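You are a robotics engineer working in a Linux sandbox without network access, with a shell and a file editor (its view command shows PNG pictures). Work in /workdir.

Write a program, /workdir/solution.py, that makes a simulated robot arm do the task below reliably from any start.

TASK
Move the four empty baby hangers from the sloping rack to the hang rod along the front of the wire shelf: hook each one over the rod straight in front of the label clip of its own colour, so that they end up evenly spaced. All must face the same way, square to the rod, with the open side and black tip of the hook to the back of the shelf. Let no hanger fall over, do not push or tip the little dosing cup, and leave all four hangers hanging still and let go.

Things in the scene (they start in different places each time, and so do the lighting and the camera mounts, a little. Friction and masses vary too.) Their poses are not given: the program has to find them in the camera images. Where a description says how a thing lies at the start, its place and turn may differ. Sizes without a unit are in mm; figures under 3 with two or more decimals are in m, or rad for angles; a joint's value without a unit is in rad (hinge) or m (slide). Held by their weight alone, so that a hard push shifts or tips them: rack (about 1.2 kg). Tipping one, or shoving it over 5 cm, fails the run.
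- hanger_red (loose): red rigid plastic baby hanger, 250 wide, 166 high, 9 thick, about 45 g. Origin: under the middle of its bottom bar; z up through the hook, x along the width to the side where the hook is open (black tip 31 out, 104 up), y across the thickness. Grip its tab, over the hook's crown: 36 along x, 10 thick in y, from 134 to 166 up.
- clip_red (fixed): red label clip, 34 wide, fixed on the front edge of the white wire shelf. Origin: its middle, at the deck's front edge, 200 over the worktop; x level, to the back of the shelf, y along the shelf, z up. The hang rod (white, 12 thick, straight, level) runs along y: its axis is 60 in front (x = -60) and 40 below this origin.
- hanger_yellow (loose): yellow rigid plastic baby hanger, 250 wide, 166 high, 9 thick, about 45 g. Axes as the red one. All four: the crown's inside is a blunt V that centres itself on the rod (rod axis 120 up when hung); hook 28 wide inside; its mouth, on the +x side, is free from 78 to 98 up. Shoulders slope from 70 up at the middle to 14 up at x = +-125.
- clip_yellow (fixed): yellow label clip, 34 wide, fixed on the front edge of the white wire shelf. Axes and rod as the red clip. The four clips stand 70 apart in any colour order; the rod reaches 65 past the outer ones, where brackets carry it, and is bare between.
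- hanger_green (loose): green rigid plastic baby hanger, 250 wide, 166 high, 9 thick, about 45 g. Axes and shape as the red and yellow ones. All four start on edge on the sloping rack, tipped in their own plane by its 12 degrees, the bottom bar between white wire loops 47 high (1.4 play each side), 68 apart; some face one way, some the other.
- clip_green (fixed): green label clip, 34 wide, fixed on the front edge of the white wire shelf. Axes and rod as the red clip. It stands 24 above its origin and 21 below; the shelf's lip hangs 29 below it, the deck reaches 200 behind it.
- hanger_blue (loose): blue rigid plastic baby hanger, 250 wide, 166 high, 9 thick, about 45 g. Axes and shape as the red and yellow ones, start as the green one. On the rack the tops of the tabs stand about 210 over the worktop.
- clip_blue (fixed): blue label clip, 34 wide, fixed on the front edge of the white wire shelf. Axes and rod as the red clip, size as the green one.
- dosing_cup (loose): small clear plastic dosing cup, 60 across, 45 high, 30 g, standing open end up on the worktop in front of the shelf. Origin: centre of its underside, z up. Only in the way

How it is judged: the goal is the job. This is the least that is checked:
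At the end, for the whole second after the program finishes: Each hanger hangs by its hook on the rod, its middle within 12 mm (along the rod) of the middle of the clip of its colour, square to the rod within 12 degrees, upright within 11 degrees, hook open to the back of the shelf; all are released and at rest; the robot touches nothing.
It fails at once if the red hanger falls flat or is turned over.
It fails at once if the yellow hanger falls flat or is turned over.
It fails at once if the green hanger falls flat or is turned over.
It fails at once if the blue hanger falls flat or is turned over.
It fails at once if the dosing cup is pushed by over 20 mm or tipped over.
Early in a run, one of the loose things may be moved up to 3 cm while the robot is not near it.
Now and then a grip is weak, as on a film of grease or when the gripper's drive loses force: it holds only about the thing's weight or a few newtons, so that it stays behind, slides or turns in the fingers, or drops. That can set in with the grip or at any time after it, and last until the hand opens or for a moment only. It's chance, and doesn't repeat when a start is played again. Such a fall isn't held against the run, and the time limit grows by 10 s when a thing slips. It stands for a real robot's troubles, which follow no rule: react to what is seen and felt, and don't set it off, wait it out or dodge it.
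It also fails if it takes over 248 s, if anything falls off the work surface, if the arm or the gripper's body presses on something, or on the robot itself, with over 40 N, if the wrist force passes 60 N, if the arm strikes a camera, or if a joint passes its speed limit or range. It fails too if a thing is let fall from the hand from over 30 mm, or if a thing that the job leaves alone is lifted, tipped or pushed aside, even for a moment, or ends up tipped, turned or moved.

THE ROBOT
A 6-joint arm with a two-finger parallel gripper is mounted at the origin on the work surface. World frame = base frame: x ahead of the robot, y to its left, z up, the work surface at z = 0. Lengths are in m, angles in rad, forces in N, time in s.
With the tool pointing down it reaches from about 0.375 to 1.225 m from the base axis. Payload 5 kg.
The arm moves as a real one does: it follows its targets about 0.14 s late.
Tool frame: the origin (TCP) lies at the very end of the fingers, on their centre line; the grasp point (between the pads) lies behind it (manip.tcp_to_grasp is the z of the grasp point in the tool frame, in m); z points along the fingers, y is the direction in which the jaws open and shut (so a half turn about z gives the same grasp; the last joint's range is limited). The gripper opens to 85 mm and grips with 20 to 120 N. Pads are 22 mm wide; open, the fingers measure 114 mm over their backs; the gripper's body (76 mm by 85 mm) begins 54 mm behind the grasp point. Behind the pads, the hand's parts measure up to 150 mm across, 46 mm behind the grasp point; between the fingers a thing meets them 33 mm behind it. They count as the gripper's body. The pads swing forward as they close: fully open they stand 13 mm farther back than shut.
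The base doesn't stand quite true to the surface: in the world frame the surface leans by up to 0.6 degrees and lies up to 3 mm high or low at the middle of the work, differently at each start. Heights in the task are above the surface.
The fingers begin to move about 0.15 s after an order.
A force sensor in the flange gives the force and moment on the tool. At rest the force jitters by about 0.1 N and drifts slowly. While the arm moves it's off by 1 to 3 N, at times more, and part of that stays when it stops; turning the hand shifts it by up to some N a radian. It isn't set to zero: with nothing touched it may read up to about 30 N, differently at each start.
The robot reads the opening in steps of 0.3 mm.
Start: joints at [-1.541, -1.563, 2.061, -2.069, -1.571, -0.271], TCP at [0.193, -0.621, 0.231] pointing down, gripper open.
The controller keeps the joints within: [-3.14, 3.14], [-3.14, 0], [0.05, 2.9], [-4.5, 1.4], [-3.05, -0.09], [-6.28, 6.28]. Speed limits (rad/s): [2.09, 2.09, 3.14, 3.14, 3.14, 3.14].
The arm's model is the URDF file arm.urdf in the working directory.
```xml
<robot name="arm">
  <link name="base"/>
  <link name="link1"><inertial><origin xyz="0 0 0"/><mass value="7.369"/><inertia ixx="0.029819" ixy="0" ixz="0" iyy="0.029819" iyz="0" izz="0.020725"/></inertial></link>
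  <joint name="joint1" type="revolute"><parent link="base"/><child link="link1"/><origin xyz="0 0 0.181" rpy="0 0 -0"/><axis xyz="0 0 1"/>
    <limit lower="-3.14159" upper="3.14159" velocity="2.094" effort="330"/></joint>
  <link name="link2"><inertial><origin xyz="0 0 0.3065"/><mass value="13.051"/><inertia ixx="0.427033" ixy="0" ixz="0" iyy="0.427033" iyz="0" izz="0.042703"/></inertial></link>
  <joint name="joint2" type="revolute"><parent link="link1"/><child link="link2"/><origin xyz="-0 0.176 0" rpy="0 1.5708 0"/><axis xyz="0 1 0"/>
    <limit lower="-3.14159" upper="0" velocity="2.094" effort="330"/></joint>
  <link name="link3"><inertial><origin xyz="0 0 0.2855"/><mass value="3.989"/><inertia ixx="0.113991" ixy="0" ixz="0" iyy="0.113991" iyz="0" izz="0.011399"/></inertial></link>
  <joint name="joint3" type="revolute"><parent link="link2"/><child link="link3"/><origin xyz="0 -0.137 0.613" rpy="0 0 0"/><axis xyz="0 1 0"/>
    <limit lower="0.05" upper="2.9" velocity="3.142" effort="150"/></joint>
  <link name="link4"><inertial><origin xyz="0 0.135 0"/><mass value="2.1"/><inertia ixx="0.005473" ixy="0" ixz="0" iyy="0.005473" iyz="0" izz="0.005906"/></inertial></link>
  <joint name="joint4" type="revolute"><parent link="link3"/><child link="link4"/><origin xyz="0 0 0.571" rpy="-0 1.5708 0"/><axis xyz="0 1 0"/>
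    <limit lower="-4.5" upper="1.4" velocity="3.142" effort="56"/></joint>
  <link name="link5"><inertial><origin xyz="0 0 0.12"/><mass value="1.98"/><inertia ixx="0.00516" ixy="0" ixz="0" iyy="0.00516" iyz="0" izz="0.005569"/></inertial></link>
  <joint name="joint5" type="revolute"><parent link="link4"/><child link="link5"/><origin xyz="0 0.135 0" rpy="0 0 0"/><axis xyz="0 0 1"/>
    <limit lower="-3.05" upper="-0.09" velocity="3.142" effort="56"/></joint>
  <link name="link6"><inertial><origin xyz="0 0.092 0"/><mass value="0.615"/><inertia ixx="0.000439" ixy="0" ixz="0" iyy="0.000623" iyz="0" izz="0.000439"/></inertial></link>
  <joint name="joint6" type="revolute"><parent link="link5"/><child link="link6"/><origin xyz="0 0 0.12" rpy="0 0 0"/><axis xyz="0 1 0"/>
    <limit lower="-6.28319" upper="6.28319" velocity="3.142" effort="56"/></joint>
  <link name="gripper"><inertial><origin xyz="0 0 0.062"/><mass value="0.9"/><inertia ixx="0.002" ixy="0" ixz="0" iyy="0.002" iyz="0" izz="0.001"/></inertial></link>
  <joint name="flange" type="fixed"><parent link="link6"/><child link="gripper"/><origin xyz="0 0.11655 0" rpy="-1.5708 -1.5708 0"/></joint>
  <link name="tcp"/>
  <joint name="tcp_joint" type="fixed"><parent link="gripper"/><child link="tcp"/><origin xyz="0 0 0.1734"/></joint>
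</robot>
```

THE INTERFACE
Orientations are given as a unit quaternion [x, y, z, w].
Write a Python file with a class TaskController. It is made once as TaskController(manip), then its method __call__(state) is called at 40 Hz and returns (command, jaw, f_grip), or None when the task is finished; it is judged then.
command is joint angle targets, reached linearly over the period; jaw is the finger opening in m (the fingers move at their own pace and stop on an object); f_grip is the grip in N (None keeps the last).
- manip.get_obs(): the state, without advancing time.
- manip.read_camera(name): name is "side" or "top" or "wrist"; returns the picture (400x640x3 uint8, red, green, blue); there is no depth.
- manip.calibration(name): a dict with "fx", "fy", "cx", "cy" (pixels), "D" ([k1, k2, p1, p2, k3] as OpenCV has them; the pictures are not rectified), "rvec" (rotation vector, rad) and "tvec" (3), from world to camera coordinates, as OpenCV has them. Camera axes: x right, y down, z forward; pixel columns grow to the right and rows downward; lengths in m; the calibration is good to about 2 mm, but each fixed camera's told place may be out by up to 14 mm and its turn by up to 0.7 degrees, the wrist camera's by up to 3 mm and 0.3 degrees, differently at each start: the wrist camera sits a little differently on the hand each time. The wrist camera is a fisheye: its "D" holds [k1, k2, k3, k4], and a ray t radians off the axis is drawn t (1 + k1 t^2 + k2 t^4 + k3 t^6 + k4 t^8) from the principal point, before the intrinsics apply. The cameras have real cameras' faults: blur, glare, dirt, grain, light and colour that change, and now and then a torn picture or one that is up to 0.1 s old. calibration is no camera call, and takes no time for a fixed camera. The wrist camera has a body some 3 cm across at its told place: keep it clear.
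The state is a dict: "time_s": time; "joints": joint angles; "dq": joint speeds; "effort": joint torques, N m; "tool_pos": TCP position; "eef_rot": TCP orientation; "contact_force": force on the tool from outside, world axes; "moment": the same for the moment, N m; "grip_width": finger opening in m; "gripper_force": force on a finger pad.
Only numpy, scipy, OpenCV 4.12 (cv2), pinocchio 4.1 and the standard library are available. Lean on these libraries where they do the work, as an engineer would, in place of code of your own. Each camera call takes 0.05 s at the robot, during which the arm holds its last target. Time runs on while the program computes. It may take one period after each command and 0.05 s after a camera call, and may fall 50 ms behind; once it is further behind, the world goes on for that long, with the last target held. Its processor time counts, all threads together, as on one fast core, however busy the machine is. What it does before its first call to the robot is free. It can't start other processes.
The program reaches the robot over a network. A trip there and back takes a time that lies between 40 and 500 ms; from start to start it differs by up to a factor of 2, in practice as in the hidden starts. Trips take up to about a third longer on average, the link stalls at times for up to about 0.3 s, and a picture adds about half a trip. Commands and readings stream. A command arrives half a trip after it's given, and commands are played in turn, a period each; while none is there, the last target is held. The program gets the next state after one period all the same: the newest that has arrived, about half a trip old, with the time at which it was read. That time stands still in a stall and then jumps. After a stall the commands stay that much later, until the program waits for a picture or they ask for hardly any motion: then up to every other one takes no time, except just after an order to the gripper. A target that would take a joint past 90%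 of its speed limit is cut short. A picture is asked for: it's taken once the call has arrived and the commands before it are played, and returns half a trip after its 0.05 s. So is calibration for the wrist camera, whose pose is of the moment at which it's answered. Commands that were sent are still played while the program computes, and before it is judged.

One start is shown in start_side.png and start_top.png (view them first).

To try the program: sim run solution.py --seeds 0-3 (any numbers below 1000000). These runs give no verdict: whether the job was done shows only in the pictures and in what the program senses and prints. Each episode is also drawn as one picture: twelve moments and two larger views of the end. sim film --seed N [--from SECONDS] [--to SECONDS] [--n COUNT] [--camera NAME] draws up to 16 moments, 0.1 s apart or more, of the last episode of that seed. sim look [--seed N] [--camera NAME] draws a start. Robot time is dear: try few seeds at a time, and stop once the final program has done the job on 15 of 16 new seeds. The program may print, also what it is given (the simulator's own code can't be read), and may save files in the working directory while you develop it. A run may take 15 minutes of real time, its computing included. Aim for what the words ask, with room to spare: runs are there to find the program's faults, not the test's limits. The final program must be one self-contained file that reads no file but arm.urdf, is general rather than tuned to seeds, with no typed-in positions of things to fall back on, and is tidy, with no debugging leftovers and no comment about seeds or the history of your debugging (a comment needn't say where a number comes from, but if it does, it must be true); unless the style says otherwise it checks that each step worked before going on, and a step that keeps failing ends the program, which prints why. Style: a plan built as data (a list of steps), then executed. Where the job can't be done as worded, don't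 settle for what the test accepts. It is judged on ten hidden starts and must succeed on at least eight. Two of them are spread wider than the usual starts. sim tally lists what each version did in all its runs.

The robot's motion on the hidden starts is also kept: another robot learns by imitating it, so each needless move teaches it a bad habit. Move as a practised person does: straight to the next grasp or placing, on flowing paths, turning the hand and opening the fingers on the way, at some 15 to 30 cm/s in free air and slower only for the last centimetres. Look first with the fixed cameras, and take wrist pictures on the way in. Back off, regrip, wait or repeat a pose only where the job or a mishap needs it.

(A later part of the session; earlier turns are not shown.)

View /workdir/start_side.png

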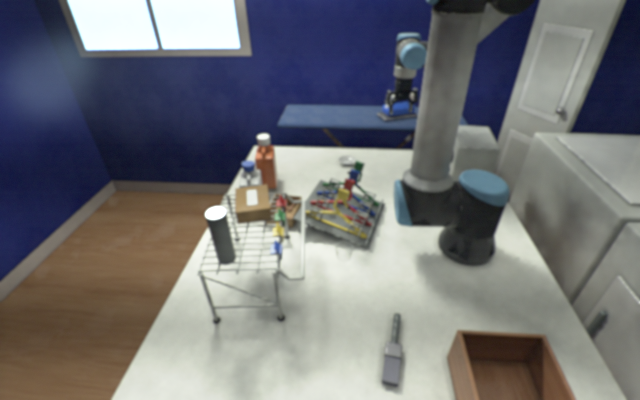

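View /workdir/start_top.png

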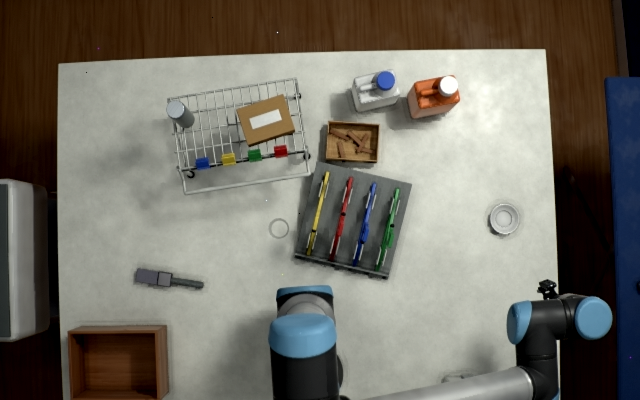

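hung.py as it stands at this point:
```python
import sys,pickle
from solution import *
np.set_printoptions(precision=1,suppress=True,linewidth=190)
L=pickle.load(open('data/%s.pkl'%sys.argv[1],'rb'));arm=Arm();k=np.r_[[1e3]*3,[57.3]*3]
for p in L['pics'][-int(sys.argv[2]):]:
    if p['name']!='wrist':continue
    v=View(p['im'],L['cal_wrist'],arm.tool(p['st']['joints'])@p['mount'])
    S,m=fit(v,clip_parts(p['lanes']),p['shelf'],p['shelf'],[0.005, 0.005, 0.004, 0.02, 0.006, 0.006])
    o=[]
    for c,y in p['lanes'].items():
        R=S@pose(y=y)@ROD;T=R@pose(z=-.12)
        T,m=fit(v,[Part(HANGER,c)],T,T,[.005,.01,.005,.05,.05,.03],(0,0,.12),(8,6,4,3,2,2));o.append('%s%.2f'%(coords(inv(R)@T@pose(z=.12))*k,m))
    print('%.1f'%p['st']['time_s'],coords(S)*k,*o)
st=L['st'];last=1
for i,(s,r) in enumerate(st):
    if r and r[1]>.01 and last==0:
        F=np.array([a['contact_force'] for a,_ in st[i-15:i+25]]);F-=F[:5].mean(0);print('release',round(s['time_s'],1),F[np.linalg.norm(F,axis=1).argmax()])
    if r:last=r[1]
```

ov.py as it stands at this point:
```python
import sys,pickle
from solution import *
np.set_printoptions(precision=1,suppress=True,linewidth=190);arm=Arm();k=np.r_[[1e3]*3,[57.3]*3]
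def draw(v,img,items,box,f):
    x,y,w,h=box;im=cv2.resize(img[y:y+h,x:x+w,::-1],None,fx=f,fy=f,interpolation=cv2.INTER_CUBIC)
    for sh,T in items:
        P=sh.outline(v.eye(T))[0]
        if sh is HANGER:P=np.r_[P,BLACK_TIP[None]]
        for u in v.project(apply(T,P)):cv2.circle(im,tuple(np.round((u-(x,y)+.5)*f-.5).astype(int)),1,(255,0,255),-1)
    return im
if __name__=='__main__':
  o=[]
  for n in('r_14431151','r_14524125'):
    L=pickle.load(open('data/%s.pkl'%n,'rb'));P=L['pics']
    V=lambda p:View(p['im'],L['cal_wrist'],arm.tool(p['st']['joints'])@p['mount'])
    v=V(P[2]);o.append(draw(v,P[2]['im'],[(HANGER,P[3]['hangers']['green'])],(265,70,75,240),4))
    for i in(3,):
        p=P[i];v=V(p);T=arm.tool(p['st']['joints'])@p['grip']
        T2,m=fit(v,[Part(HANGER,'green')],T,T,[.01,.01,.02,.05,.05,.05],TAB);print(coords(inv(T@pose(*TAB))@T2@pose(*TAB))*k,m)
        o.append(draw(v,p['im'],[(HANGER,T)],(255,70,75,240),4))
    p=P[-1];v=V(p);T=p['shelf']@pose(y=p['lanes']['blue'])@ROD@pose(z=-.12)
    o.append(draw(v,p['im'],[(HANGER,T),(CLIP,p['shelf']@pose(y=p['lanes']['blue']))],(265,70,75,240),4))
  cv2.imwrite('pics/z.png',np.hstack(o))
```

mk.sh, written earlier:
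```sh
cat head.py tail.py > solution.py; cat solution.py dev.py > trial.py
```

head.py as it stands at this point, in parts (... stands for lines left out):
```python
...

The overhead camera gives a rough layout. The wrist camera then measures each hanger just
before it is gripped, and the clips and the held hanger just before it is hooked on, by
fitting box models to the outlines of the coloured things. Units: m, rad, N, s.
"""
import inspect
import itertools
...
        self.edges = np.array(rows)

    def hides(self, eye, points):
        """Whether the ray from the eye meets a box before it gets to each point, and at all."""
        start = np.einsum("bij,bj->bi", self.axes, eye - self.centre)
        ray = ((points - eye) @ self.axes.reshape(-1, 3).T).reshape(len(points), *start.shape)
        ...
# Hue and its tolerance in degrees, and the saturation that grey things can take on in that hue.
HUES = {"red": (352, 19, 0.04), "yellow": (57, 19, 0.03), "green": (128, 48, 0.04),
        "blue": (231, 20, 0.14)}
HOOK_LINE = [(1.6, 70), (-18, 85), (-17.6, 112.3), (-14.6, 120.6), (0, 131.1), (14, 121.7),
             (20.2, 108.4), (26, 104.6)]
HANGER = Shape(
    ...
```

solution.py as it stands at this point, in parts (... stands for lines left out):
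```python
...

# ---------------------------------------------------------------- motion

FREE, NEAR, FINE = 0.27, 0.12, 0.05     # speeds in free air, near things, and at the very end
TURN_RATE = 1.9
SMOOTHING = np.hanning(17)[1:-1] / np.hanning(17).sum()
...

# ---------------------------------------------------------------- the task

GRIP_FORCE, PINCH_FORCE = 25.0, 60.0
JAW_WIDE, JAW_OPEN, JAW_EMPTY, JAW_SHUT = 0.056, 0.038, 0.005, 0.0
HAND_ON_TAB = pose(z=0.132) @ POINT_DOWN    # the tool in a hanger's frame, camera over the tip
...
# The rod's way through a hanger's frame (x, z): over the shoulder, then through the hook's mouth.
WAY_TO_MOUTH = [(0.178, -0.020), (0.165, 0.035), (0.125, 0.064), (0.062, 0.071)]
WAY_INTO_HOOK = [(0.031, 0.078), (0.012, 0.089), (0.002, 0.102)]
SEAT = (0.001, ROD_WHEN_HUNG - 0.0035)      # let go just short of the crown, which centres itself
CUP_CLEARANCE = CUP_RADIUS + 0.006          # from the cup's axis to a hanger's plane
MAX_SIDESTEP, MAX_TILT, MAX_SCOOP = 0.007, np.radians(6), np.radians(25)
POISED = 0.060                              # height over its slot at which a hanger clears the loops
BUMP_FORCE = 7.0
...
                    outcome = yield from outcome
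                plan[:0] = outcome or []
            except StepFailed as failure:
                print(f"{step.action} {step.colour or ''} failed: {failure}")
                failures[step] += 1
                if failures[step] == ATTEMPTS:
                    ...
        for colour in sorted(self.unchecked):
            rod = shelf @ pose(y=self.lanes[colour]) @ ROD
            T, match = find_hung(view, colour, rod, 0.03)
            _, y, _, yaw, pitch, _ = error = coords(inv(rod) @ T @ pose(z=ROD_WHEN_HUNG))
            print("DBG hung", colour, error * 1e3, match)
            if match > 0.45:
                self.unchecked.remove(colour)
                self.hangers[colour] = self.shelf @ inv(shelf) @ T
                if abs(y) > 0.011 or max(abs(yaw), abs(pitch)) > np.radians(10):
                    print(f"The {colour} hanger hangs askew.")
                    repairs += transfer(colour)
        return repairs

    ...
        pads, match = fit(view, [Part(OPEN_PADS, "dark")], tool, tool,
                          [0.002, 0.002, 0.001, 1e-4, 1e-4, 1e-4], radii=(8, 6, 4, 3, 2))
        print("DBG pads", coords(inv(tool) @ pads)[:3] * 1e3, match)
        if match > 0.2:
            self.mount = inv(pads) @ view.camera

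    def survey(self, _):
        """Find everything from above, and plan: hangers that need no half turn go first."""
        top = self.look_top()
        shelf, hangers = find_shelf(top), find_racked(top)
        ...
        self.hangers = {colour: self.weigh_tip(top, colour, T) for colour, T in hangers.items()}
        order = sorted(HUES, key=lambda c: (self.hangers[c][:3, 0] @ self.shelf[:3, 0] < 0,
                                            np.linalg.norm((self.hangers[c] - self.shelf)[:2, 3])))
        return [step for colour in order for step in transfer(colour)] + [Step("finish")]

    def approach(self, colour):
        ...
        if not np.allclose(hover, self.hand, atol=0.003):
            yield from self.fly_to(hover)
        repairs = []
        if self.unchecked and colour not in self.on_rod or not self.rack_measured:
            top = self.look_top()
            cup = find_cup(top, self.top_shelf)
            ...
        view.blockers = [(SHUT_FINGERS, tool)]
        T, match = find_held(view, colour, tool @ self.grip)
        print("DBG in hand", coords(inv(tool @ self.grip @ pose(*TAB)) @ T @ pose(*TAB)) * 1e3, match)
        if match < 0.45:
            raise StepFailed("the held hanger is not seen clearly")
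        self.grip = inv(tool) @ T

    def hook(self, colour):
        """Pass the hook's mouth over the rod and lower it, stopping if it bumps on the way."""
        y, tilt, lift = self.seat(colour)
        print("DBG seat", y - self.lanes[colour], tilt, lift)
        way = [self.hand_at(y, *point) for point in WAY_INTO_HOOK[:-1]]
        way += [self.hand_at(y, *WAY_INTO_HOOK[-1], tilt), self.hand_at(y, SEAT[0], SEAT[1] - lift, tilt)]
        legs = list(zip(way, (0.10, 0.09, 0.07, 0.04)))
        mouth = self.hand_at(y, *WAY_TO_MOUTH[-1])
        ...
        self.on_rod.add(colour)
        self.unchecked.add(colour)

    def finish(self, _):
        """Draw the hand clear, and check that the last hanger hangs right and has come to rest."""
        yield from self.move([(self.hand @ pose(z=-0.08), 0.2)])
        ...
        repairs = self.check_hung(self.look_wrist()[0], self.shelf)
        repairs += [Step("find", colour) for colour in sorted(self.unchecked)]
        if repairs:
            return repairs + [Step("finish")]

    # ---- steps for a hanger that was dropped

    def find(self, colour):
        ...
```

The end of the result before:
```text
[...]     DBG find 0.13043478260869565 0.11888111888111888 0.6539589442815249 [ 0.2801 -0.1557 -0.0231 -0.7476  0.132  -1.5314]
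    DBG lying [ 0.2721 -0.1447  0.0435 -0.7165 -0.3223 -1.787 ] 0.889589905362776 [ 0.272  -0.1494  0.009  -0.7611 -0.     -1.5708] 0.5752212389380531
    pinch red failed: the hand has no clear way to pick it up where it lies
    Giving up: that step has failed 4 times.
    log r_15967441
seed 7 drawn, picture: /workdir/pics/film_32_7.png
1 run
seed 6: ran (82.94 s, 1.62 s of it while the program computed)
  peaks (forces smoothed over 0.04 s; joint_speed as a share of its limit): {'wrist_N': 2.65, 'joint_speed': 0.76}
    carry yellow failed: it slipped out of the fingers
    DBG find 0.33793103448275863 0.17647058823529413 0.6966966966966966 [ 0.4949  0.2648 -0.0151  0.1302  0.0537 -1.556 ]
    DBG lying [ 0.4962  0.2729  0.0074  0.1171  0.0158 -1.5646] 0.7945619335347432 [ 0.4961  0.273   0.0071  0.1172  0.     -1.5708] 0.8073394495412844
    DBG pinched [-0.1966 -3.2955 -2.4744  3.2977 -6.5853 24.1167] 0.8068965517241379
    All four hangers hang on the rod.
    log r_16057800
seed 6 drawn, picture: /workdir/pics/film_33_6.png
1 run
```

```bash
cd /workdir; export OMP_NUM_THREADS=1 OPENBLAS_NUM_THREADS=1; sh mk.sh; cat trial.py - > d4.py <<'E'
_B2 = TaskController
class TaskController(_B2):
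    n = 0
    def align(s, c):
        super().align(c); s.n += 1
        d = {1: pose(z=.010), 2: pose(z=.021), 4: pose(y=.016)}.get(s.n)
        if d is not None: s.grip = s.grip @ d; print('inject', c, d[:3, 3])
E
sim run d4.py --seeds 11
```

```text
seed 11: stopped at 12.51 s: the force at the wrist passed 60 N (12.51 s, 0.59 s of it while the program computed)
  peaks (forces smoothed over 0.04 s; joint_speed as a share of its limit): {'wrist_N': 60.02, 'joint_speed': 0.32}
  printed:
    DBG pads [-2.2823  0.6185  0.3753] 0.5131578947368421
    DBG cup [-0.146 -0.038] {'red': np.float64(0.035), 'yellow': np.float64(-0.035), 'green': np.float64(-0.10500000000000001), 'blue': np.float64(0.10500000000000001)}
    DBG cup None
    DBG sight red [ 0.451  -0.1935  0.0396  0.0008 -0.2098 -0.0067] 2.5938067
    DBG shelf [ 0.5202  0.1106  0.1957 -0.0156 -0.0015 -0.006 ] 0.7345454545454545
    DBG in hand [ 0.9638 -0.     -0.1849  0.      9.2873  0.    ] 0.89
    inject red [0.   0.   0.01]
    DBG seat 0.0 0.0 0.0
seed 11 drawn, picture: /workdir/pics/film_34_11.png
1 run
```

```bash
cd /workdir; export OMP_NUM_THREADS=1 OPENBLAS_NUM_THREADS=1; sed -i 's/GRIP_FORCE, PINCH_FORCE = 25.0/GRIP_FORCE, PINCH_FORCE = 20.0/; s/ROD_WHEN_HUNG - 0.0035)  /ROD_WHEN_HUNG - 0.0045)  /' tail.py; sh mk.sh; (cat trial.py; tail -7 d4.py | sed 's/z=.010/z=.012/') > d5.py; sim run d5.py --seeds 11
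```

```text
seed 11: ran (68.54 s, 1.48 s of it while the program computed)
  peaks (forces smoothed over 0.04 s; joint_speed as a share of its limit): {'wrist_N': 47.27, 'joint_speed': 0.75}
  printed:
    DBG pads [-2.2823  0.6185  0.3753] 0.5131578947368421
    DBG cup [-0.146 -0.038] {'red': np.float64(0.035), 'yellow': np.float64(-0.035), 'green': np.float64(-0.10500000000000001), 'blue': np.float64(0.10500000000000001)}
    DBG cup None
    DBG sight red [ 0.451  -0.1935  0.0397  0.0008 -0.2098 -0.0066] 2.5938067
    DBG shelf [ 0.5202  0.1106  0.1957 -0.0156 -0.0019 -0.0061] 0.7454545454545455
    DBG in hand [ 1.0835 -0.     -0.1319  0.     10.7352  0.    ] 0.89
    inject red [0.    0.    0.012]
    DBG seat 0.0 0.0 0.0
    hook red failed: the hanger bumped into something
    DBG shelf [ 0.5198  0.1106  0.1958 -0.0158 -0.0012 -0.0077] 0.7316017316017316
    DBG in hand [-1.1833  0.     -9.633   0.      7.3704  0.    ] 0.88
    inject red [0.    0.    0.021]
    DBG seat 0.0 0.0 0.0
    hook red failed: the hanger bumped into something
    DBG shelf [ 0.5197  0.1106  0.1958 -0.0157  0.0006 -0.0062] 0.6990291262135923
    DBG in hand [ -2.601   -0.      -9.7256   0.     299.3091   0.    ] 0.7303370786516854
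    DBG seat 0.0 0.0 0.0
    DBG cup None
    DBG hung red [  0.0459   0.9313  -0.0872   1.0537 -29.977   -6.4698] 0.6887417218543046
    DBG sight green [ 0.4513 -0.2612  0.0393 -0.0019 -0.2094 -0.0037] 2.3436232
    DBG shelf [ 0.5209  0.1107  0.1958 -0.0138 -0.0025  0.0001] 0.7634854771784232
    DBG in hand [ 0.0182 -0.     -1.1615  0.      1.7212  0.    ] 0.89
    inject green [0.    0.016 0.   ]
    DBG seat 0.0 0.0 0.0
    DBG cup None
    DBG hung green [ -0.7422 -15.2114  -0.1077  -4.5864  29.759   -6.0314] 0.36363636363636365
    DBG sight yellow [ 0.4516 -0.3294  0.0398  3.1403  0.2092  0.0049] 2.8823822
    DBG in hand [ -1.4499   0.      -0.2072   0.     -10.7955   0.    ] 0.9803921568627451
    DBG seat 0.0 0.0890495826344976 0.0
    DBG cup None
    DBG hung green [  -0.    6.   -0. -200.    0.    0.] 0.0
    DBG hung yellow [ 2.1616 -0.576   0.0793  2.1892 11.3162  4.7403] 0.3051948051948052
    DBG sight blue [ 0.4524 -0.3966  0.0391  3.1405  0.2095 -0.0047] 3.2419786
    DBG shelf [ 0.5203  0.1106  0.1959 -0.0157  0.0014 -0.0074] 0.8470149253731343
    DBG in hand [ 0.1137  0.     -0.363   0.      9.      0.    ] 0.89
    DBG seat 0.0 0.0 0.0
    DBG hung blue [-1.9638  0.1172  1.0469  3.992  -9.6103 -1.7863] 0.6394557823129252
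    DBG hung green [ -1.5297 -18.0125   0.975    4.6187  -8.7865   6.2753] 0.6292134831460674
    The green hanger hangs askew.
    DBG hung yellow [-1.3769 -0.2123  0.3803  9.2794 91.9926 -1.0354] 0.6916666666666667
    DBG sight green [ 0.4583 -0.0108  0.0362 -0.0128 -0.0085 -0.0111] 3.255995
    DBG shelf [ 0.5207  0.1108  0.1955 -0.0129 -0.0003  0.0007] 0.7701612903225806
    DBG in hand [ 1.7945  0.      0.      0.     11.6145  0.    ] 0.900990099009901
    DBG seat 0.0 0.0 0.0
    DBG hung green [ -2.0866   0.1847  -0.0235  -1.3082 -11.0399 -11.3818] 0.875
    All four hangers hang on the rod.
    log r_16163127
seed 11 drawn, picture: /workdir/pics/film_35_11.png
1 run
```

```bash
cd /workdir; export OMP_NUM_THREADS=1; for r in r_14517614 r_14524489; do python3 hung.py $r 12 | head -7 | awk '{print $1, $(NF-5),$(NF-4),$(NF-3),$(NF-2),$(NF-1),$NF}'; done; sed -n '/^# -* vision/,$p' head.py
```

View /workdir/pics/film_35_11.png

```text
49.8 1.8 0.1 0.4 -0.4 -0. ]0.75
50.2 [-1.6 1.7 0.3 0.4 -0.4 -0.1]0.76
50.5 1.7 0.1 0.4 -0.5 -0. ]0.76
50.9 [-1.6 1.8 0.2 0.4 -0.5 -0.1]0.76
51.3 1.8 0.1 0.4 -0.5 -0. ]0.76
51.6 1.8 0.2 0.4 -0.4 -0. ]0.76
52.0 1.8 0.2 0.4 -0.5 -0. ]0.76
50.6 [-1.5 2.3 -0.5 -0. -0.5 -0.4]0.86
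50.9 [-1.3 2.2 0.2 0. -0.4 -0.4]0.87
51.3 [-1.4 2.3 -0.1 0. -0.5 -0.3]0.86
51.6 [-1.4 2.3 0. 0. -0.5 -0.3]0.86
51.9 [-1.4 2.3 -0. 0. -0.5 -0.3]0.86
52.2 [-1.4 2.3 -0.1 0. -0.5 -0.3]0.86
52.6 [-1.4 2.3 0. 0. -0.5 -0.3]0.86
# ---------------------------------------------------------------- vision

def camera_pose(calibration):
    T = np.eye(4)
    T[:3, :3] = Rotation.from_rotvec(calibration["rvec"]).as_matrix()
    T[:3, 3] = calibration["tvec"]
    return inv(T)


def sample(image, pixels):
    flat = np.ascontiguousarray(pixels, np.float32).reshape(len(pixels), -1, 2)
    values = cv2.remap(image, flat, None, cv2.INTER_LINEAR)
    return values.reshape(pixels.shape[:-1] + image.shape[2:])


class View:
    """A white-balanced picture, with the camera's pose and lens."""

    def __init__(self, image, lens, camera):
        self.lens, self.camera, self.tints = lens, camera, {}
        self.blockers = []      # (shape, pose) of things known to stand in the way
        rgb = cv2.GaussianBlur(image.astype(np.float32), (0, 0), 0.6) + 1
        middle = rgb[40:280:4, 120:520:4].reshape(-1, 3)
        colourful = np.ptp(middle, axis=1) / middle.max(1)
        white = np.median(middle[colourful <= np.median(colourful)], axis=0)
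        self.rgb = rgb / white
        self.hue, self.saturation, self.value = cv2.split(cv2.cvtColor(self.rgb, cv2.COLOR_RGB2HSV))

    def tint(self, colour):
        """How strongly each pixel shows the colour (or "any" colour, or "dark"), 0 to 1."""
        if colour == "any":
            return np.tanh(self.saturation / 0.45)
        if colour == "dark":
            return np.tanh(np.maximum(cv2.dilate(self.value, np.ones((9, 9))) / self.value - 1.05, 0) / 0.3)
        if colour not in self.tints:
            hue, width, floor = HUES[colour]
            off = np.abs(self.hue - hue)
            near = np.clip((width + 4 - np.minimum(off, 360 - off)) / 8, 0, 1)
            strength = np.maximum(self.saturation * np.minimum(self.value / 0.2, 1) - floor, 0)
            peak = cv2.blur(cv2.dilate(near * strength, np.ones((25, 25), np.uint8)), (9, 9))
            self.tints[colour] = near * np.tanh(strength / np.clip(0.8 * peak, 0.15, 0.45))
        return self.tints[colour]

    def eye(self, T):
        return apply(inv(T), self.camera[:3, 3])

    def outline(self, shape, T):
        """The shape's outline at pose T, in its own frame, less what the blockers hide."""
        point, tangent, normal = shape.outline(self.eye(T))
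        seen = np.ones(len(point), bool)
        for (blocker, at), side in itertools.product(self.blockers, (-0.001, 0.0)):
            seen &= ~blocker.hides(self.eye(at), apply(inv(at) @ T, point + side * normal))[0]
        return point[seen], tangent[seen], normal[seen]

    def project(self, points):
        x, y, z = np.moveaxis(apply(inv(self.camera), points), -1, 0)
        lens, D, r = self.lens, self.lens["D"], np.hypot(x, y) + 1e-12
        if len(D) == 4:
            t, terms = np.arctan2(r, z), D
        else:
            t, terms = r / z, D[[0, 1, 4]]
        scale = t / r * np.polyval(np.r_[terms[::-1], 1], t * t)
        return np.stack([lens["fx"] * scale * x + lens["cx"],
                         lens["fy"] * scale * y + lens["cy"]], -1)


Part = namedtuple("Part", "shape colour offset", defaults=(np.eye(4),))


def search(view, parts, poses):
    """The pose, of those given, at which the outlines best part colour from background."""
    poses, score = np.array(poses), 0
    middle = poses[len(poses) // 2]
    for part in parts:
        eye = view.eye(middle @ part.offset)
        point, _, normal = (a[::2] for a in view.outline(part.shape, middle @ part.offset))
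        reach = max(0.003, 1.3 * np.linalg.norm(eye) / view.lens["fx"]) * normal
        probes = apply(part.offset, np.r_[point - reach, point + reach])
        world = probes @ poses[:, :3, :3].transpose(0, 2, 1) + poses[:, None, :3, 3]
        tint = cv2.GaussianBlur(view.tint(part.colour), (0, 0), 1.0)
        inside, outside = np.split(sample(tint, view.project(world)), 2, axis=1)
        score = score + (inside - 0.7 * outside).mean(1)
    return poses[np.argmax(score)]


def search_level(view, parts, T, half):
    """Search the level shifts of a pose, coarsely and then finely."""
    for reach, step in ((half, 0.005), (0.004, 0.002)):
        shifts = grid(span(reach, step), span(reach, step)).reshape(-1, 2)
        poses = np.tile(T, (len(shifts), 1, 1))
        poses[:, :2, 3] += shifts
        T = search(view, parts, poses)
    return T


def find_edges(view, part, T, radius):
    """Pair outline points with the nearest colour edges; also count the points in the picture."""
    point, tangent, normal = view.outline(part.shape, T @ part.offset)
    pixel, along, out = view.project(apply(T @ part.offset, np.stack(
        [point, point + 0.001 * tangent, point + 0.001 * normal])))
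    along, out = unit(along - pixel), out - pixel
    out = unit(out - along * (out * along).sum(1, keepdims=True))
    steps = span(radius + 2, 0.5)
    profile = sample(view.tint(part.colour), pixel[:, None] + out[:, None] * steps[:, None])
    high = np.maximum(profile[:, :-7], profile[:, 1:-6])
    low = np.minimum(profile[:, 7:], profile[:, 6:-1])
    before, after, level = profile[:, 3:-4], profile[:, 4:-3], (high + low) / 2
    edge = (before >= level) & (after < level) & (high - low > 0.2) & (low < 0.6 * high)
    where = steps[3:-4] + 0.5 * (before - level) / np.maximum(before - after, 1e-6)
    nearest = np.where(edge, np.abs(where), np.inf).argmin(1)
    found = edge.any(1)
    target = pixel + out * where[np.arange(len(pixel)), nearest][:, None]
    in_picture = ((pixel > 2) & (pixel < np.array(view.value.shape[::-1]) - 3)).all(1)
    found &= in_picture
    return apply(part.offset, point[found]), target[found], out[found], in_picture.sum()


def fit(view, parts, start, prior, sigma, pivot=(0, 0, 0), radii=(6, 4, 3, 2, 2)):
    """Fit a pose to the colour edges. Returns it, and the share of the outline that matches.

    sigma is the prior's spread in the coordinates of pose(), taken about the pivot. A seventh
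    unknown takes up the swelling or shrinking of outlines by blur and glare.
    """
    frame, back = prior @ pose(*pivot), inv(pose(*pivot))
    sigma = np.r_[sigma, 0.3]
    x = np.r_[coords(inv(frame) @ start @ inv(back)), 0]
    for radius in radii:
        edges = [find_edges(view, part, frame @ pose(*x[:6]) @ back, radius) for part in parts]
        point, target, out = (np.concatenate([e[i] for e in edges]) for i in range(3))
        if len(point) < 20:
            return start, 0.0

        def misfit(x):
            pixel = view.project(apply(frame @ pose(*x[:6]) @ back, point))
            return ((pixel - target) * out).sum(1) + x[6]

        error = misfit(x)
        slope = np.stack([(misfit(x + 1e-5 * e) - error) / 1e-5 for e in np.eye(7)], 1)
        step = np.zeros(7)
        for _ in range(6):
            weighted = slope.T / (1 + ((error + slope @ step) / (radius / 3)) ** 2)
            step = -np.linalg.solve(weighted @ slope + np.diag(sigma ** -2),
                                    weighted @ error + x / sigma ** 2)
        x = x + step
    match = np.sum(np.abs(misfit(x)) < 1) / sum(e[3] for e in edges)
    return frame @ pose(*x[:6]) @ back, match


def tip_evidence(view, colour, T):
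    """Positive if the black tip is where the hanger's pose puts it, negative if opposite."""
    bright = np.median(sample(view.value, view.project(apply(T, HANGER.centre[:, None]))))
    votes = []
    for facing in (T, T @ HALF_TURN):
        eye = view.eye(facing)
        if HANGER.hides(eye, (BLACK_TIP + 0.006 * unit(eye - BLACK_TIP))[None])[0][0]:
            votes.append(0.0)
            continue
        pixel = view.project(apply(facing, BLACK_TIP)) + grid(span(1, 1), span(1, 1))
        value = sample(view.value, pixel).min() / bright
        votes.append(np.clip((0.6 - value) / 0.25, -1, 1))
    return votes[0] - votes[1]


def plan_view(view, image, frame, xs, ys):
    """Resample a picture on a grid in the x-y plane of a frame."""
    return sample(image, view.project(apply(frame, grid(xs, ys, [0.0])[:, :, 0])))


LEVEL_SIGMA = [0.01, 0.01, 1e-4, 0.05, 1e-4, 1e-4]     # a fit that only shifts and turns on the level
MAP_STEP = 0.004
MAP_X, MAP_Y = 0.6 + span(0.42, MAP_STEP), span(0.7, MAP_STEP)


def clip_parts(lanes):
    return [Part(CLIP, colour, pose(y=y)) for colour, y in lanes.items()]


def find_shelf(top):
    """The frame in the middle of the row of clips and each colour's y in it, or None."""
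    spots = []
    for colour in HUES:
        tint = plan_view(top, top.tint(colour), pose(z=SHELF_HEIGHT + 0.01), MAP_X, MAP_Y)
        blob = cv2.GaussianBlur(tint, (0, 0), 2) - 2 * cv2.blur(tint, (19, 19))
        peaks = np.argwhere(blob == cv2.dilate(blob, np.ones((7, 7))))
        i, j = peaks[np.argsort(-blob[tuple(peaks.T)])[:7]].T
        spots.append(np.c_[MAP_X[i], MAP_Y[j], blob[i, j]])
    rows = np.array(list(itertools.product(*spots)))
    middle = rows[..., :2].mean(1)
    spread = rows[..., :2] - middle[:, None]
    lanes = (spread[..., 1].argsort(1).argsort(1) - 1.5) * CLIP_PITCH
    along = unit((spread * lanes[..., None]).sum(1))
    error = np.abs(spread - lanes[..., None] * along[:, None]).max((1, 2))
    best = np.argmax(rows[..., 2].mean(1) - 20 * error)
    if error[best] > 0.012:
        return None
    lanes = dict(zip(HUES, lanes[best]))
    T = pose(*middle[best], SHELF_HEIGHT, np.arctan2(-along[best, 0], along[best, 1]))
    T = search_level(top, clip_parts(lanes), T, 0.015)
    T, match = fit(top, clip_parts(lanes), T, T, LEVEL_SIGMA, radii=(3, 2, 2))
    return (T, lanes) if match > 0.3 else None


def find_racked(top):
    """The poses of the hangers on the rack, each taken to face uphill (away from the robot), or None."""
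    tints = cv2.GaussianBlur(cv2.merge([top.tint(colour) for colour in HUES]), (0, 0), 1)
    cells = 8
    step = RACK_PITCH / cells
    offsets = span(0.6, step)
    best = -np.inf
    for yaw in np.radians(np.arange(-72, 73, 4)):
        frame = pose(0.55, -0.15, 0.08, yaw)
        bars = cv2.blur(plan_view(top, tints, frame, offsets, offsets), (1, round(0.25 / step)))
        bars = bars[:, 3:-3] - np.maximum(bars[:, 6:], bars[:, :-6])
        slots = np.stack([bars[:, k * cells:bars.shape[1] - (3 - k) * cells] for k in range(4)])
        score = np.minimum.reduce([slots[..., c].max(0) for c in range(4)]) + slots.max(0).mean(2)
        i, j = np.unravel_index(score.argmax(), score.shape)
        if score[i, j] > best:
            best = score[i, j]
            _, slot = linear_sum_assignment(-slots[:, i, j].T)
            rough = [frame @ pose(offsets[i], offsets[j + 3 + k * cells], RACK_HEIGHT - frame[2, 3],
                                  pitch=-RACK_SLOPE) for k in slot]
    hangers, matches = {}, []
    for colour, T in zip(HUES, rough):
        parts = [Part(HANGER, colour)]
        T = search_level(top, parts, T, 0.025)
        hangers[colour], match = fit(top, parts, T, T, LEVEL_SIGMA, radii=(3, 2, 2))
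        matches.append(match)
    return hangers if np.median(matches) > 0.3 else None


def find_cup(top, shelf):
    """The middle of the cup's rim, in the shelf's frame, or None if it does not show.

    The clear rim may be lighter or darker than the worktop, so only the edges' direction counts.
    """
    step = 0.002
    xs, ys = -0.22 + span(0.20, step), span(0.36, step)
    shade = plan_view(top, np.log(top.rgb), shelf @ pose(z=CUP_HEIGHT - SHELF_HEIGHT), xs, ys)
    gx, gy = np.gradient(shade - cv2.GaussianBlur(shade, (0, 0), 2), axis=(0, 1))
    xx, yy, xy = (gx * gx).sum(2), (gy * gy).sum(2), (gx * gy).sum(2)
    energy = xx + yy + 2 * np.median(xx + yy) + 1e-5
    x, y = np.moveaxis(grid(span(0.04, step), span(0.04, step)), -1, 0)
    band, angle = np.abs(np.hypot(x, y) - CUP_RADIUS + 0.002) < 0.004, np.arctan2(y, x)
    sector = np.round(angle / (np.pi / 4)) % 8
    votes = [sum(cv2.filter2D(part / energy, -1, arc * wave(2 * angle) / arc.sum())
                 for part, wave in ((xx - yy, np.cos), (2 * xy, np.sin)))
             for arc in (band & (sector == k) for k in range(8))]
    ring = np.sort(votes, axis=0)[1:4].mean(0)      # the rim must show nearly all the way round
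    i, j = np.unravel_index(ring.argmax(), ring.shape)
    return np.array([xs[i], ys[j]]) if ring[i, j] > 0.46 else None


def find_hung(view, colour, rod, reach):
    """Fit a hanger that hangs within reach of a point on the rod."""
    parts, pivot = [Part(HANGER, colour)], (0, 0, ROD_WHEN_HUNG)
    T = search(view, parts, [rod @ pose(y=y, yaw=yaw) @ inv(pose(*pivot))
                             for y in span(reach, 0.003) for yaw in span(0.2, 0.04)])
    return fit(view, parts, T, T, [0.002, 0.01, 0.002, 0.05, 0.03, 0.01], pivot, radii=(4, 3, 2, 2))


def find_held(view, colour, expected):
    """Fit the hanger in the fingers, where it can only have slid down or turned in its plane.

    Lens flare can change the hue of dark plastic, so any strong colour will do when the
    hanger's own fits badly.
    """
    tab, sigma = pose(*TAB), [0.004, 0.001, 0.01, 0.01, 0.1, 0.01]
    slips = [expected @ tab @ pose(x, 0, z, pitch=pitch) @ inv(tab) for x, z, pitch in
             itertools.product(span(0.006, 0.003), span(0.012, 0.004) - 0.008, span(0.36, 0.03))]
    fits = []
    for parts in ([Part(HANGER, colour)], [Part(HANGER, "any")]):
        starts = [expected @ pose(z=z) for z in (0, -0.006, -0.012)] + [search(view, parts, slips)]
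        fits += [fit(view, parts, start, expected, sigma, TAB) for start in starts]
        T, match = max(fits, key=lambda result: result[1])
        if match > 0.7:
            break
    x, _, z, _, pitch, _ = coords(inv(expected @ tab) @ T @ tab)
    return expected @ tab @ pose(x, 0, min(z, 0), pitch=pitch) @ inv(tab), match


def find_lying(top, colour):
    """Find a hanger that lies on its side anywhere in the top picture; returns pose and match."""
    step = 2 * MAP_STEP
    xs, ys = MAP_X[::2], MAP_Y[::2]
    tint = plan_view(top, cv2.GaussianBlur(top.tint(colour), (0, 0), 1.5), pose(), xs, ys)
    peaks = []
    for yaw, roll in itertools.product(np.radians(np.arange(0, 360, 8)), (-np.pi / 2, np.pi / 2)):
        T = pose(yaw=yaw, roll=roll) @ inv(pose(*MIDDLE))
        cells = np.round(apply(T, HANGER.edges[::4, 0])[:, :2] / step).astype(int) + 20
        shape = np.zeros((41, 41), np.float32)
        shape[tuple(cells.T)] = 1
        score = cv2.filter2D(tint, -1, shape - cv2.blur(shape, (7, 7)), borderType=cv2.BORDER_CONSTANT)
        i, j = np.unravel_index(score.argmax(), score.shape)
        peaks.append((score[i, j], pose(xs[i], ys[j], 0.005) @ T))
    parts, fits = [Part(HANGER, colour)], []
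    for _, T in sorted(peaks, key=lambda peak: -peak[0])[:6]:
        T = search_level(top, parts, T, 0.01)
        fits.append(fit(top, parts, T, T, [0.01, 0.03, 0.01, 0.1, 0.1, 0.1], MIDDLE, (5, 4, 3, 2, 2)))
    return max(fits, key=lambda result: result[1])
```

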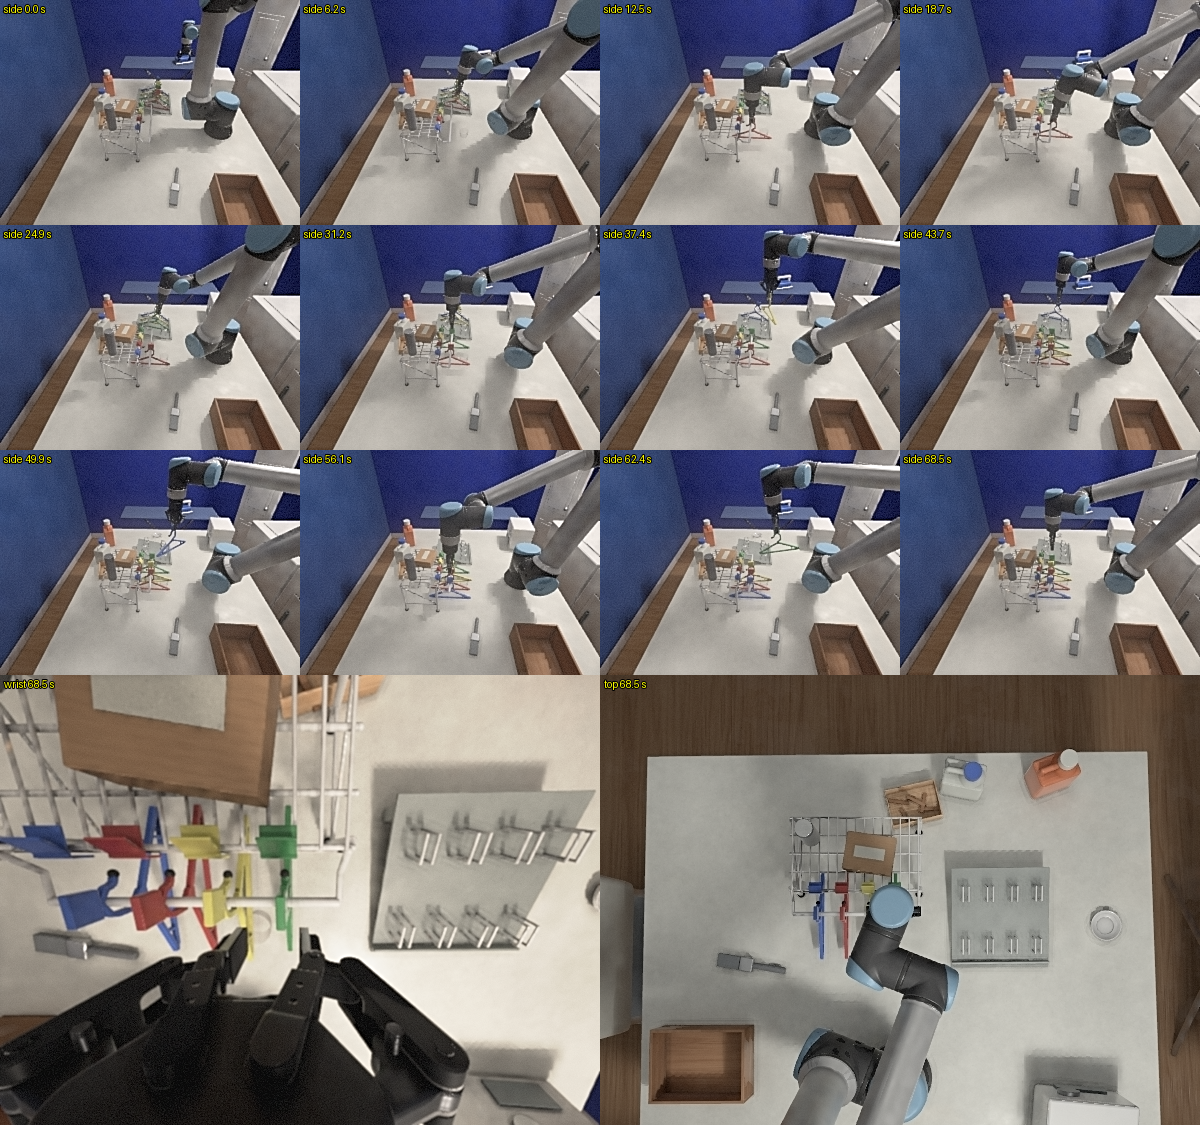

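```bash
cd /workdir; export OMP_NUM_THREADS=1 OPENBLAS_NUM_THREADS=1; python3 - <<'E'
import re
s=open('head.py').read()
def R(a,b):
    global s
    assert a in s,a
    s=s.replace(a,b)
R("tip_evidence(view, colour, T)","tip_evidence(view, T)")
R("            return np.tanh(np.maximum(cv2.dilate(self.value, np.ones((9, 9))) / self.value - 1.05, 0) / 0.3)","            contrast = cv2.dilate(self.value, np.ones((9, 9))) / self.value\n            return np.tanh(np.maximum(contrast - 1.05, 0) / 0.3)")
R("     # a fit that only shifts and turns on the level","     # only shift and turn on the level")
R('"""The poses of the hangers on the rack, each taken to face uphill (away from the robot), or None."""','"""The racked hangers\' poses, each taken to face uphill (away from the robot), or None.\n\n    Looks over the whole reach for four parallel bars in a row, one of each colour.\n    """')
R("offsets = span(0.6, step)","offsets = span(0.7, step)")
R("pose(0.55, -0.15, 0.08, yaw)","pose(MAP_X.mean(), MAP_Y.mean(), 0.08, yaw)")
R("""            rough = [frame @ pose(offsets[i], offsets[j + 3 + k * cells], RACK_HEIGHT - frame[2, 3],
                                  pitch=-RACK_SLOPE) for k in slot]""","""            rough = [frame @ pose(offsets[i], offsets[j + 3 + k * cells],
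                                  RACK_HEIGHT - frame[2, 3], pitch=-RACK_SLOPE) for k in slot]""")
R("def find_cup(top, shelf)","def find_cup(view, shelf)");R("plan_view(top, np.log(top.rgb)","plan_view(view, np.log(view.rgb)")
R("    return fit(view, parts, T, T, [0.002, 0.01, 0.002, 0.05, 0.03, 0.01], pivot, radii=(4, 3, 2, 2))","    return fit(view, parts, T, T, [0.002, 0.01, 0.002, 0.05, 0.03, 0.01], pivot, (4, 3, 2, 2))")
R("can only have slid down or turned in its plane","can only have slid or turned in its own plane")
R("    return expected @ tab @ pose(x, 0, min(z, 0), pitch=pitch) @ inv(tab), match","    if 0 < z < 0.004:       # within the fit's noise, and it would make the hand press on the rod\n        z = 0.0\n    return expected @ tab @ pose(x, 0, z, pitch=pitch) @ inv(tab), match")
R("""        score = cv2.filter2D(tint, -1, shape - cv2.blur(shape, (7, 7)), borderType=cv2.BORDER_CONSTANT)""","""        score = cv2.filter2D(tint, -1, shape - cv2.blur(shape, (7, 7)))""")
R("""        fits.append(fit(top, parts, T, T, [0.01, 0.03, 0.01, 0.1, 0.1, 0.1], MIDDLE, (5, 4, 3, 2, 2)))
    return max(fits, key=lambda result: result[1])""","""        sigma = [0.01, 0.03, 0.01, 0.1, 0.1, 0.1]
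        fits.append(fit(top, parts, T, T, sigma, MIDDLE, (5, 4, 3, 2, 2)))
    return best_fit(fits)""")
R("max(fits, key=lambda result: result[1])","best_fit(fits)")
R("def tip_evidence","def best_fit(fits):\n    return max(fits, key=lambda result: result[1])\n\n\ndef tip_evidence")
R('"""Whether the ray from the eye meets a box before it gets to each point, and at all."""','"""Two masks: the ray from the eye meets a box before the point; it meets one at all."""')
R("""fitting box models to the outlines of the coloured things. Units: m, rad, N, s.
""","""fitting box models to the outlines of the coloured things. The plan is a list of steps; a
step that fails is replaced by steps that put things right. Units: m, rad, N, s.
""")
R("HOOK_LINE =","# The shapes as the wrist camera shows them; the tab and hook look a little slimmer than they are.\nHOOK_LINE =")
open('head.py','w').write(s)
s=open('tail.py').read()
s=re.sub(r' *print\("DBG.*\n','',s)
R("tip_evidence(view, colour, T)","tip_evidence(view, T)")
R("= 0.007, np.radians(6)","= 0.006, np.radians(6)")
R("= 0.27, 0.12","= 0.26, 0.12")
R("""        if match > 0.2:
            self.mount = inv(pads) @ view.camera
""","""        if match > 0.2:
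            self.mount = inv(pads) @ view.camera
        else:
            print("The pads do not show clearly: the wrist camera is taken to be where it is told.")
""")
R("""            _, y, _, yaw, pitch, _ = error = coords(inv(rod) @ T @ pose(z=ROD_WHEN_HUNG))
            if match > 0.45:
                self.unchecked.remove(colour)
                self.hangers[colour] = self.shelf @ inv(shelf) @ T
                if abs(y) > 0.011 or max(abs(yaw), abs(pitch)) > np.radians(10):
                    print(f"The {colour} hanger hangs askew.")
                    repairs += transfer(colour)
""","""            if match < 0.45:
                continue
            self.unchecked.remove(colour)
            self.hangers[colour] = self.shelf @ inv(shelf) @ T
            y, yaw, pitch = coords(inv(rod) @ T @ pose(z=ROD_WHEN_HUNG))[[1, 3, 4]]
            print(f"The {colour} hanger hangs {1000 * y:+.0f} mm from its clip, turned "
                  f"{np.degrees(yaw):+.0f} and tilted {np.degrees(pitch):+.0f} degrees.")
            if abs(y) > 0.011 or max(abs(yaw), abs(pitch)) > np.radians(10):
                repairs += transfer(colour)
""")
a=s.index("    def finish");b=s.index("    # ---- steps for a hanger that was dropped")
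s=s[:a]+'''    def withdraw(self, _):
        """Draw the hand clear, and check the hangers that have not been seen hanging yet."""
        if self.hand[2, 3] < CARRY_HEIGHT + 0.01:
            yield from self.move([(self.hand @ pose(z=-0.08), 0.2)])
            yield from self.hold(SETTLE)
        view, _ = self.look_wrist()
        newest = sorted(self.unchecked)
        repairs = self.check_hung(view, self.shelf)
        repairs += [Step("find", colour) for colour in sorted(self.unchecked)]
        if repairs:
            return repairs + [Step("withdraw")]
        return [Step("watch", colour) for colour in newest]

    def watch(self, colour):
        """Wait until two pictures in a row show the hanger in the same pose."""
        for _ in range(8):
            before = self.hangers[colour]
            rod = levelled(before @ pose(z=ROD_WHEN_HUNG))
            self.hangers[colour], _ = find_hung(self.look_wrist()[0], colour, rod, 0.006)
            if np.abs(coords(inv(before) @ self.hangers[colour])[3:]).max() < np.radians(1.5):
                return
        raise StepFailed("it keeps swinging")

'''+s[b:]
R('[Step("finish")]','[Step("withdraw")]')
R("""        y, tilt, lift = self.seat(colour)
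""","""        y, tilt, lift = self.seat(colour)
        if tilt:
            print(f"The cup stands under the {colour} hanger's place: its bar will rest on the rim.")
""")
R('print(f"{step.action} {step.colour or \'\'} failed: {failure}")','print(f"Step {\' \'.join(filter(None, step))} failed: {failure}.")')
R("if self.unchecked and colour not in self.on_rod or not self.rack_measured:","if (self.unchecked and colour not in self.on_rod) or not self.rack_measured:")
open('tail.py','w').write(s)
E
sh mk.sh; awk 'length>100{print FILENAME":"FNR": "$0}' tail.py head.py
for s in $(seq 100 139); do p=$(sim look --seed $s --camera top | awk '{print $2}'); cp $p data/look_$s.png; done
cat > lk.py <<'E'
from ov import *
import glob
cal=pickle.load(open('data/r_15112321.pkl','rb'))['cal_top'];np.set_printoptions(precision=2)
for f in sorted(glob.glob('data/look_*')):
    top=View(cv2.imread(f)[...,::-1],cal,camera_pose(cal));S=find_shelf(top);H=find_racked(top)
    if S is None or H is None:print(f,'FAIL',S is None,H is None);continue
    c=find_cup(top,S[0]);P=np.array(sorted([coords(T)[[1,0,3]].tolist() for T in H.values()]))
    print(f[10:13],coords(S[0])[[0,1,3]],P.mean(0)[[1,0,2]],np.round(np.linalg.norm(np.diff(P[:,:2],axis=0),axis=1)*1e3),c,np.array([tip_evidence(top,T) for T in H.values()]).round(1))
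E
python3 lk.py
```

```text
tail.py:10: JOINT_ZERO = np.array([0, 0, 0, 0, 0, 0.0135])   # from a multi-view calibration with the wrist camera
tail.py:12: # Balls (x, y, z, radius) that cover the hand in the tool frame: fingers, links, body, wrist, camera.
tail.py:130: POISED = 0.060                              # height over its slot at which a hanger clears the loops
tail.py:345:         """The grasp nearest the hand's heading; until the clips are measured, one that sees them."""
tail.py:403:         """Stop over the hanger's tab and measure it; check the last hanger and the cup from above."""
tail.py:431:         yield from self.move([(hand @ pose(z=-0.045), NEAR), (hand @ pose(z=-0.015), NEAR), (hand, FINE)])
tail.py:436:         """Tool poses down a lane to the hook's mouth; scooped if the robot's base leaves no room."""
tail.py:448:             legs = [(self.hand_at(y, *point), NEAR) for point in (WAY_TO_MOUTH + WAY_INTO_HOOK)[::-1]]
tail.py:455:         start = pose(*(legs[-1][0] @ self.grip)[:2, 3], CARRY_HEIGHT, heading(hanger)) @ inv(self.grip)
tail.py:496:             print(f"The cup stands under the {colour} hanger's place: its bar will rest on the rim.")
tail.py:498:         way += [self.hand_at(y, *WAY_INTO_HOOK[-1], tilt), self.hand_at(y, SEAT[0], SEAT[1] - lift, tilt)]
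tail.py:555:         racked, racked_match = max((fit(top, parts, T, T, LEVEL_SIGMA, radii=(3, 2, 2)) for T in starts),
tail.py:576:         shelf = [grid([ROD[0, 3]], along, [ROD[2, 3]]), grid([-0.04, -0.02], [-0.17, 0.17], [-0.02]),
tail.py:582:         loops = grid(np.r_[span(0.02, 0.01) - 0.078, span(0.02, 0.01) + 0.078], [0.0], [0.02, 0.045])
tail.py:625:                 if q_poised is not None and self.arm.try_path(q_poised, inside, obstacles) is not None:
tail.py:638:         T, match = fit(view, parts, T, T, [0.01, 0.02, 0.01, 0.2, 0.1, 0.2], MIDDLE, (10, 8, 6, 4, 3, 2, 2))
100 [0.62 0.28 0.24] [ 0.56 -0.12 -0.01] [68. 69. 68.] [-0.28 -0.14] [ 2.  -1.4  0.6 -1.7]
101 [0.56 0.24 0.2 ] [ 0.43 -0.2  -0.03] [69. 70. 69.] [-0.14 -0.13] [ 1.6 -1.5  1.9 -1.4]
102 [0.6  0.17 0.13] [ 0.55 -0.28 -0.22] [67. 69. 67.] [-0.24 -0.1 ] [ 0.8 -1.3  1.  -1.3]
103 [0.62 0.2  0.09] [ 0.57 -0.15 -0.13] [69. 68. 69.] [-0.16 -0.11] [ 1.8 -0.8  1.2 -1.4]
104 [0.56 0.37 0.16] [ 0.5  -0.09  0.07] [70. 69. 69.] [-0.14 -0.23] [ 2.  -1.6  2.  -2. ]
105 [0.58 0.29 0.17] [ 0.48 -0.3  -0.16] [69. 69. 69.] [-0.21 -0.17] [ 1.1 -0.6  1.4 -1.6]
106 [0.56 0.15 0.19] [ 0.47 -0.27 -0.21] [69. 67. 69.] [-0.17 -0.09] [ 2.   0.   1.8 -0.7]
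107 [0.55 0.28 0.26] [ 0.38 -0.29 -0.35] [68. 68. 68.] [-0.24 -0.2 ] [ 2.  -1.7  2.  -1.2]
108 [0.56 0.21 0.1 ] [ 0.48 -0.15 -0.34] [69. 69. 70.] [-0.14 -0.1 ] [ 0.9 -1.9  1.2 -1. ]
109 [0.59 0.28 0.11] [ 0.52 -0.31 -0.28] [67. 68. 68.] [-0.17 -0.2 ] [ 1.9 -1.7  2.  -1.8]
110 [0.55 0.27 0.19] [ 0.4  -0.25  0.  ] [69. 68. 70.] [-0.2  -0.18] [ 0.9 -1.5  1.1 -1.8]
111 [0.61 0.24 0.11] [ 0.49 -0.22 -0.04] [68. 68. 68.] [-0.25 -0.14] [ 2.   0.   0.2 -1.7]
112 [ 0.61  0.2  -0.  ] [ 0.41 -0.21 -0.39] [70. 68. 68.] [-0.34 -0.11] [ 0.2 -0.7  0.  -1.1]
113 [0.65 0.17 0.21] [ 0.44 -0.3  -0.09] [68. 68. 69.] [-0.31 -0.1 ] [ 2.  -1.6  2.  -0.6]
114 [0.67 0.19 0.23] [ 0.58 -0.14 -0.35] [69. 70. 71.] [-0.3  -0.07] [ 0.  -1.   0.7 -1.2]
data/look_115.png FAIL True False
116 [0.6  0.26 0.36] [ 0.49 -0.29 -0.12] [68. 70. 69.] None [-0.  -1.3  0.  -0.8]
117 [0.55 0.13 0.13] [ 0.44 -0.22 -0.33] [73. 73. 66.] [-0.16 -0.09] [ 0.8  0.7  0.6 -0.8]
118 [0.62 0.24 0.1 ] [ 0.52 -0.35  0.03] [68. 69. 69.] None [ 1.2 -1.9  1.6 -0.9]
119 [0.57 0.23 0.06] [ 0.42 -0.24 -0.1 ] [70. 69. 70.] [-0.19 -0.16] [ 1.8 -1.   1.4 -1.8]
120 [0.64 0.16 0.24] [ 0.43 -0.21 -0.22] [68. 67. 69.] None [ 1.  -0.6  1.1 -1.1]
121 [0.56 0.16 0.22] [ 0.39 -0.34 -0.33] [68. 70. 70.] [-0.22 -0.04] [0.  0.6 0.  0. ]
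122 [0.63 0.23 0.2 ] [ 0.5  -0.17 -0.33] [68. 69. 68.] [-0.22 -0.11] [ 0.  -1.3  0.  -1.3]
123 [0.63 0.16 0.06] [ 0.59 -0.26 -0.31] [101.  78.  67.] [-0.24 -0.06] [0.7 0.6 0.5 0.2]
124 [0.57 0.34 0.27] [ 0.4  -0.24 -0.17] [70. 68. 69.] [-0.27 -0.27] [ 1.3 -1.7  1.5 -1.4]
125 [0.59 0.28 0.17] [ 0.54 -0.21 -0.18] [68. 69. 68.] [-0.19 -0.24] [ 2.  -0.6  1.7 -1.2]
126 [0.62 0.25 0.34] [ 0.46 -0.34 -0.06] [67. 68. 68.] [-0.25 -0.07] [ 1.  -0.6  1.1 -1.5]
127 [0.61 0.27 0.3 ] [ 0.55 -0.14 -0.03] [69. 67. 69.] [-0.22 -0.14] [ 0.6 -0.8  0.7 -2. ]
128 [0.55 0.21 0.14] [ 0.49 -0.24  0.02] [68. 68. 68.] [-0.13 -0.17] [ 1.3 -1.3  1.4 -2. ]
129 [0.63 0.15 0.34] [ 0.46 -0.36 -0.34] [67. 70. 67.] [-0.31 -0.07] [ 0.   0.   2.  -0.7]
130 [0.62 0.23 0.05] [ 0.54 -0.12 -0.01] [68. 68. 68.] [-0.23 -0.14] [ 1.9 -2.   2.  -1.8]
131 [0.6  0.13 0.04] [ 0.5  -0.3  -0.07] [69. 69. 68.] [-0.17 -0.05] [ 2.  -2.   2.  -1.8]
132 [0.59 0.23 0.33] [ 0.52 -0.12 -0.17] [69. 69. 69.] [-0.29 -0.07] [ 2.  -1.6  1.  -2. ]
133 [0.52 0.26 0.21] [ 0.4  -0.1  -0.03] [69. 68. 69.] [-0.19 -0.12] [ 2.   0.   2.  -0.1]
134 [0.58 0.33 0.28] [ 0.43 -0.29 -0.21] [67. 68. 69.] [-0.27 -0.2 ] [ 0.3 -2.   1.3 -1.9]
135 [0.51 0.26 0.36] [ 0.37 -0.25 -0.23] [69. 69. 68.] [-0.24 -0.06] [ 1.  -0.6  1.4 -1.3]
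136 [0.62 0.23 0.07] [ 0.56 -0.14 -0.28] [68. 69. 68.] [-0.19 -0.13] [ 2.  -1.9  2.  -2. ]
137 [0.56 0.32 0.23] [ 0.48 -0.17  0.08] [68. 68. 68.] [-0.17 -0.23] [ 0.9 -0.5  0.6 -1.2]
138 [0.61 0.26 0.34] [ 0.49 -0.15  0.03] [68. 68. 67.] [-0.23 -0.11] [ 1.  -1.4  1.5 -1.9]
139 [0.56 0.14 0.13] [ 0.41 -0.32 -0.22] [67. 67. 68.] [-0.18  0.01] [ 0.8 -0.5  1.9 -0.9]
```

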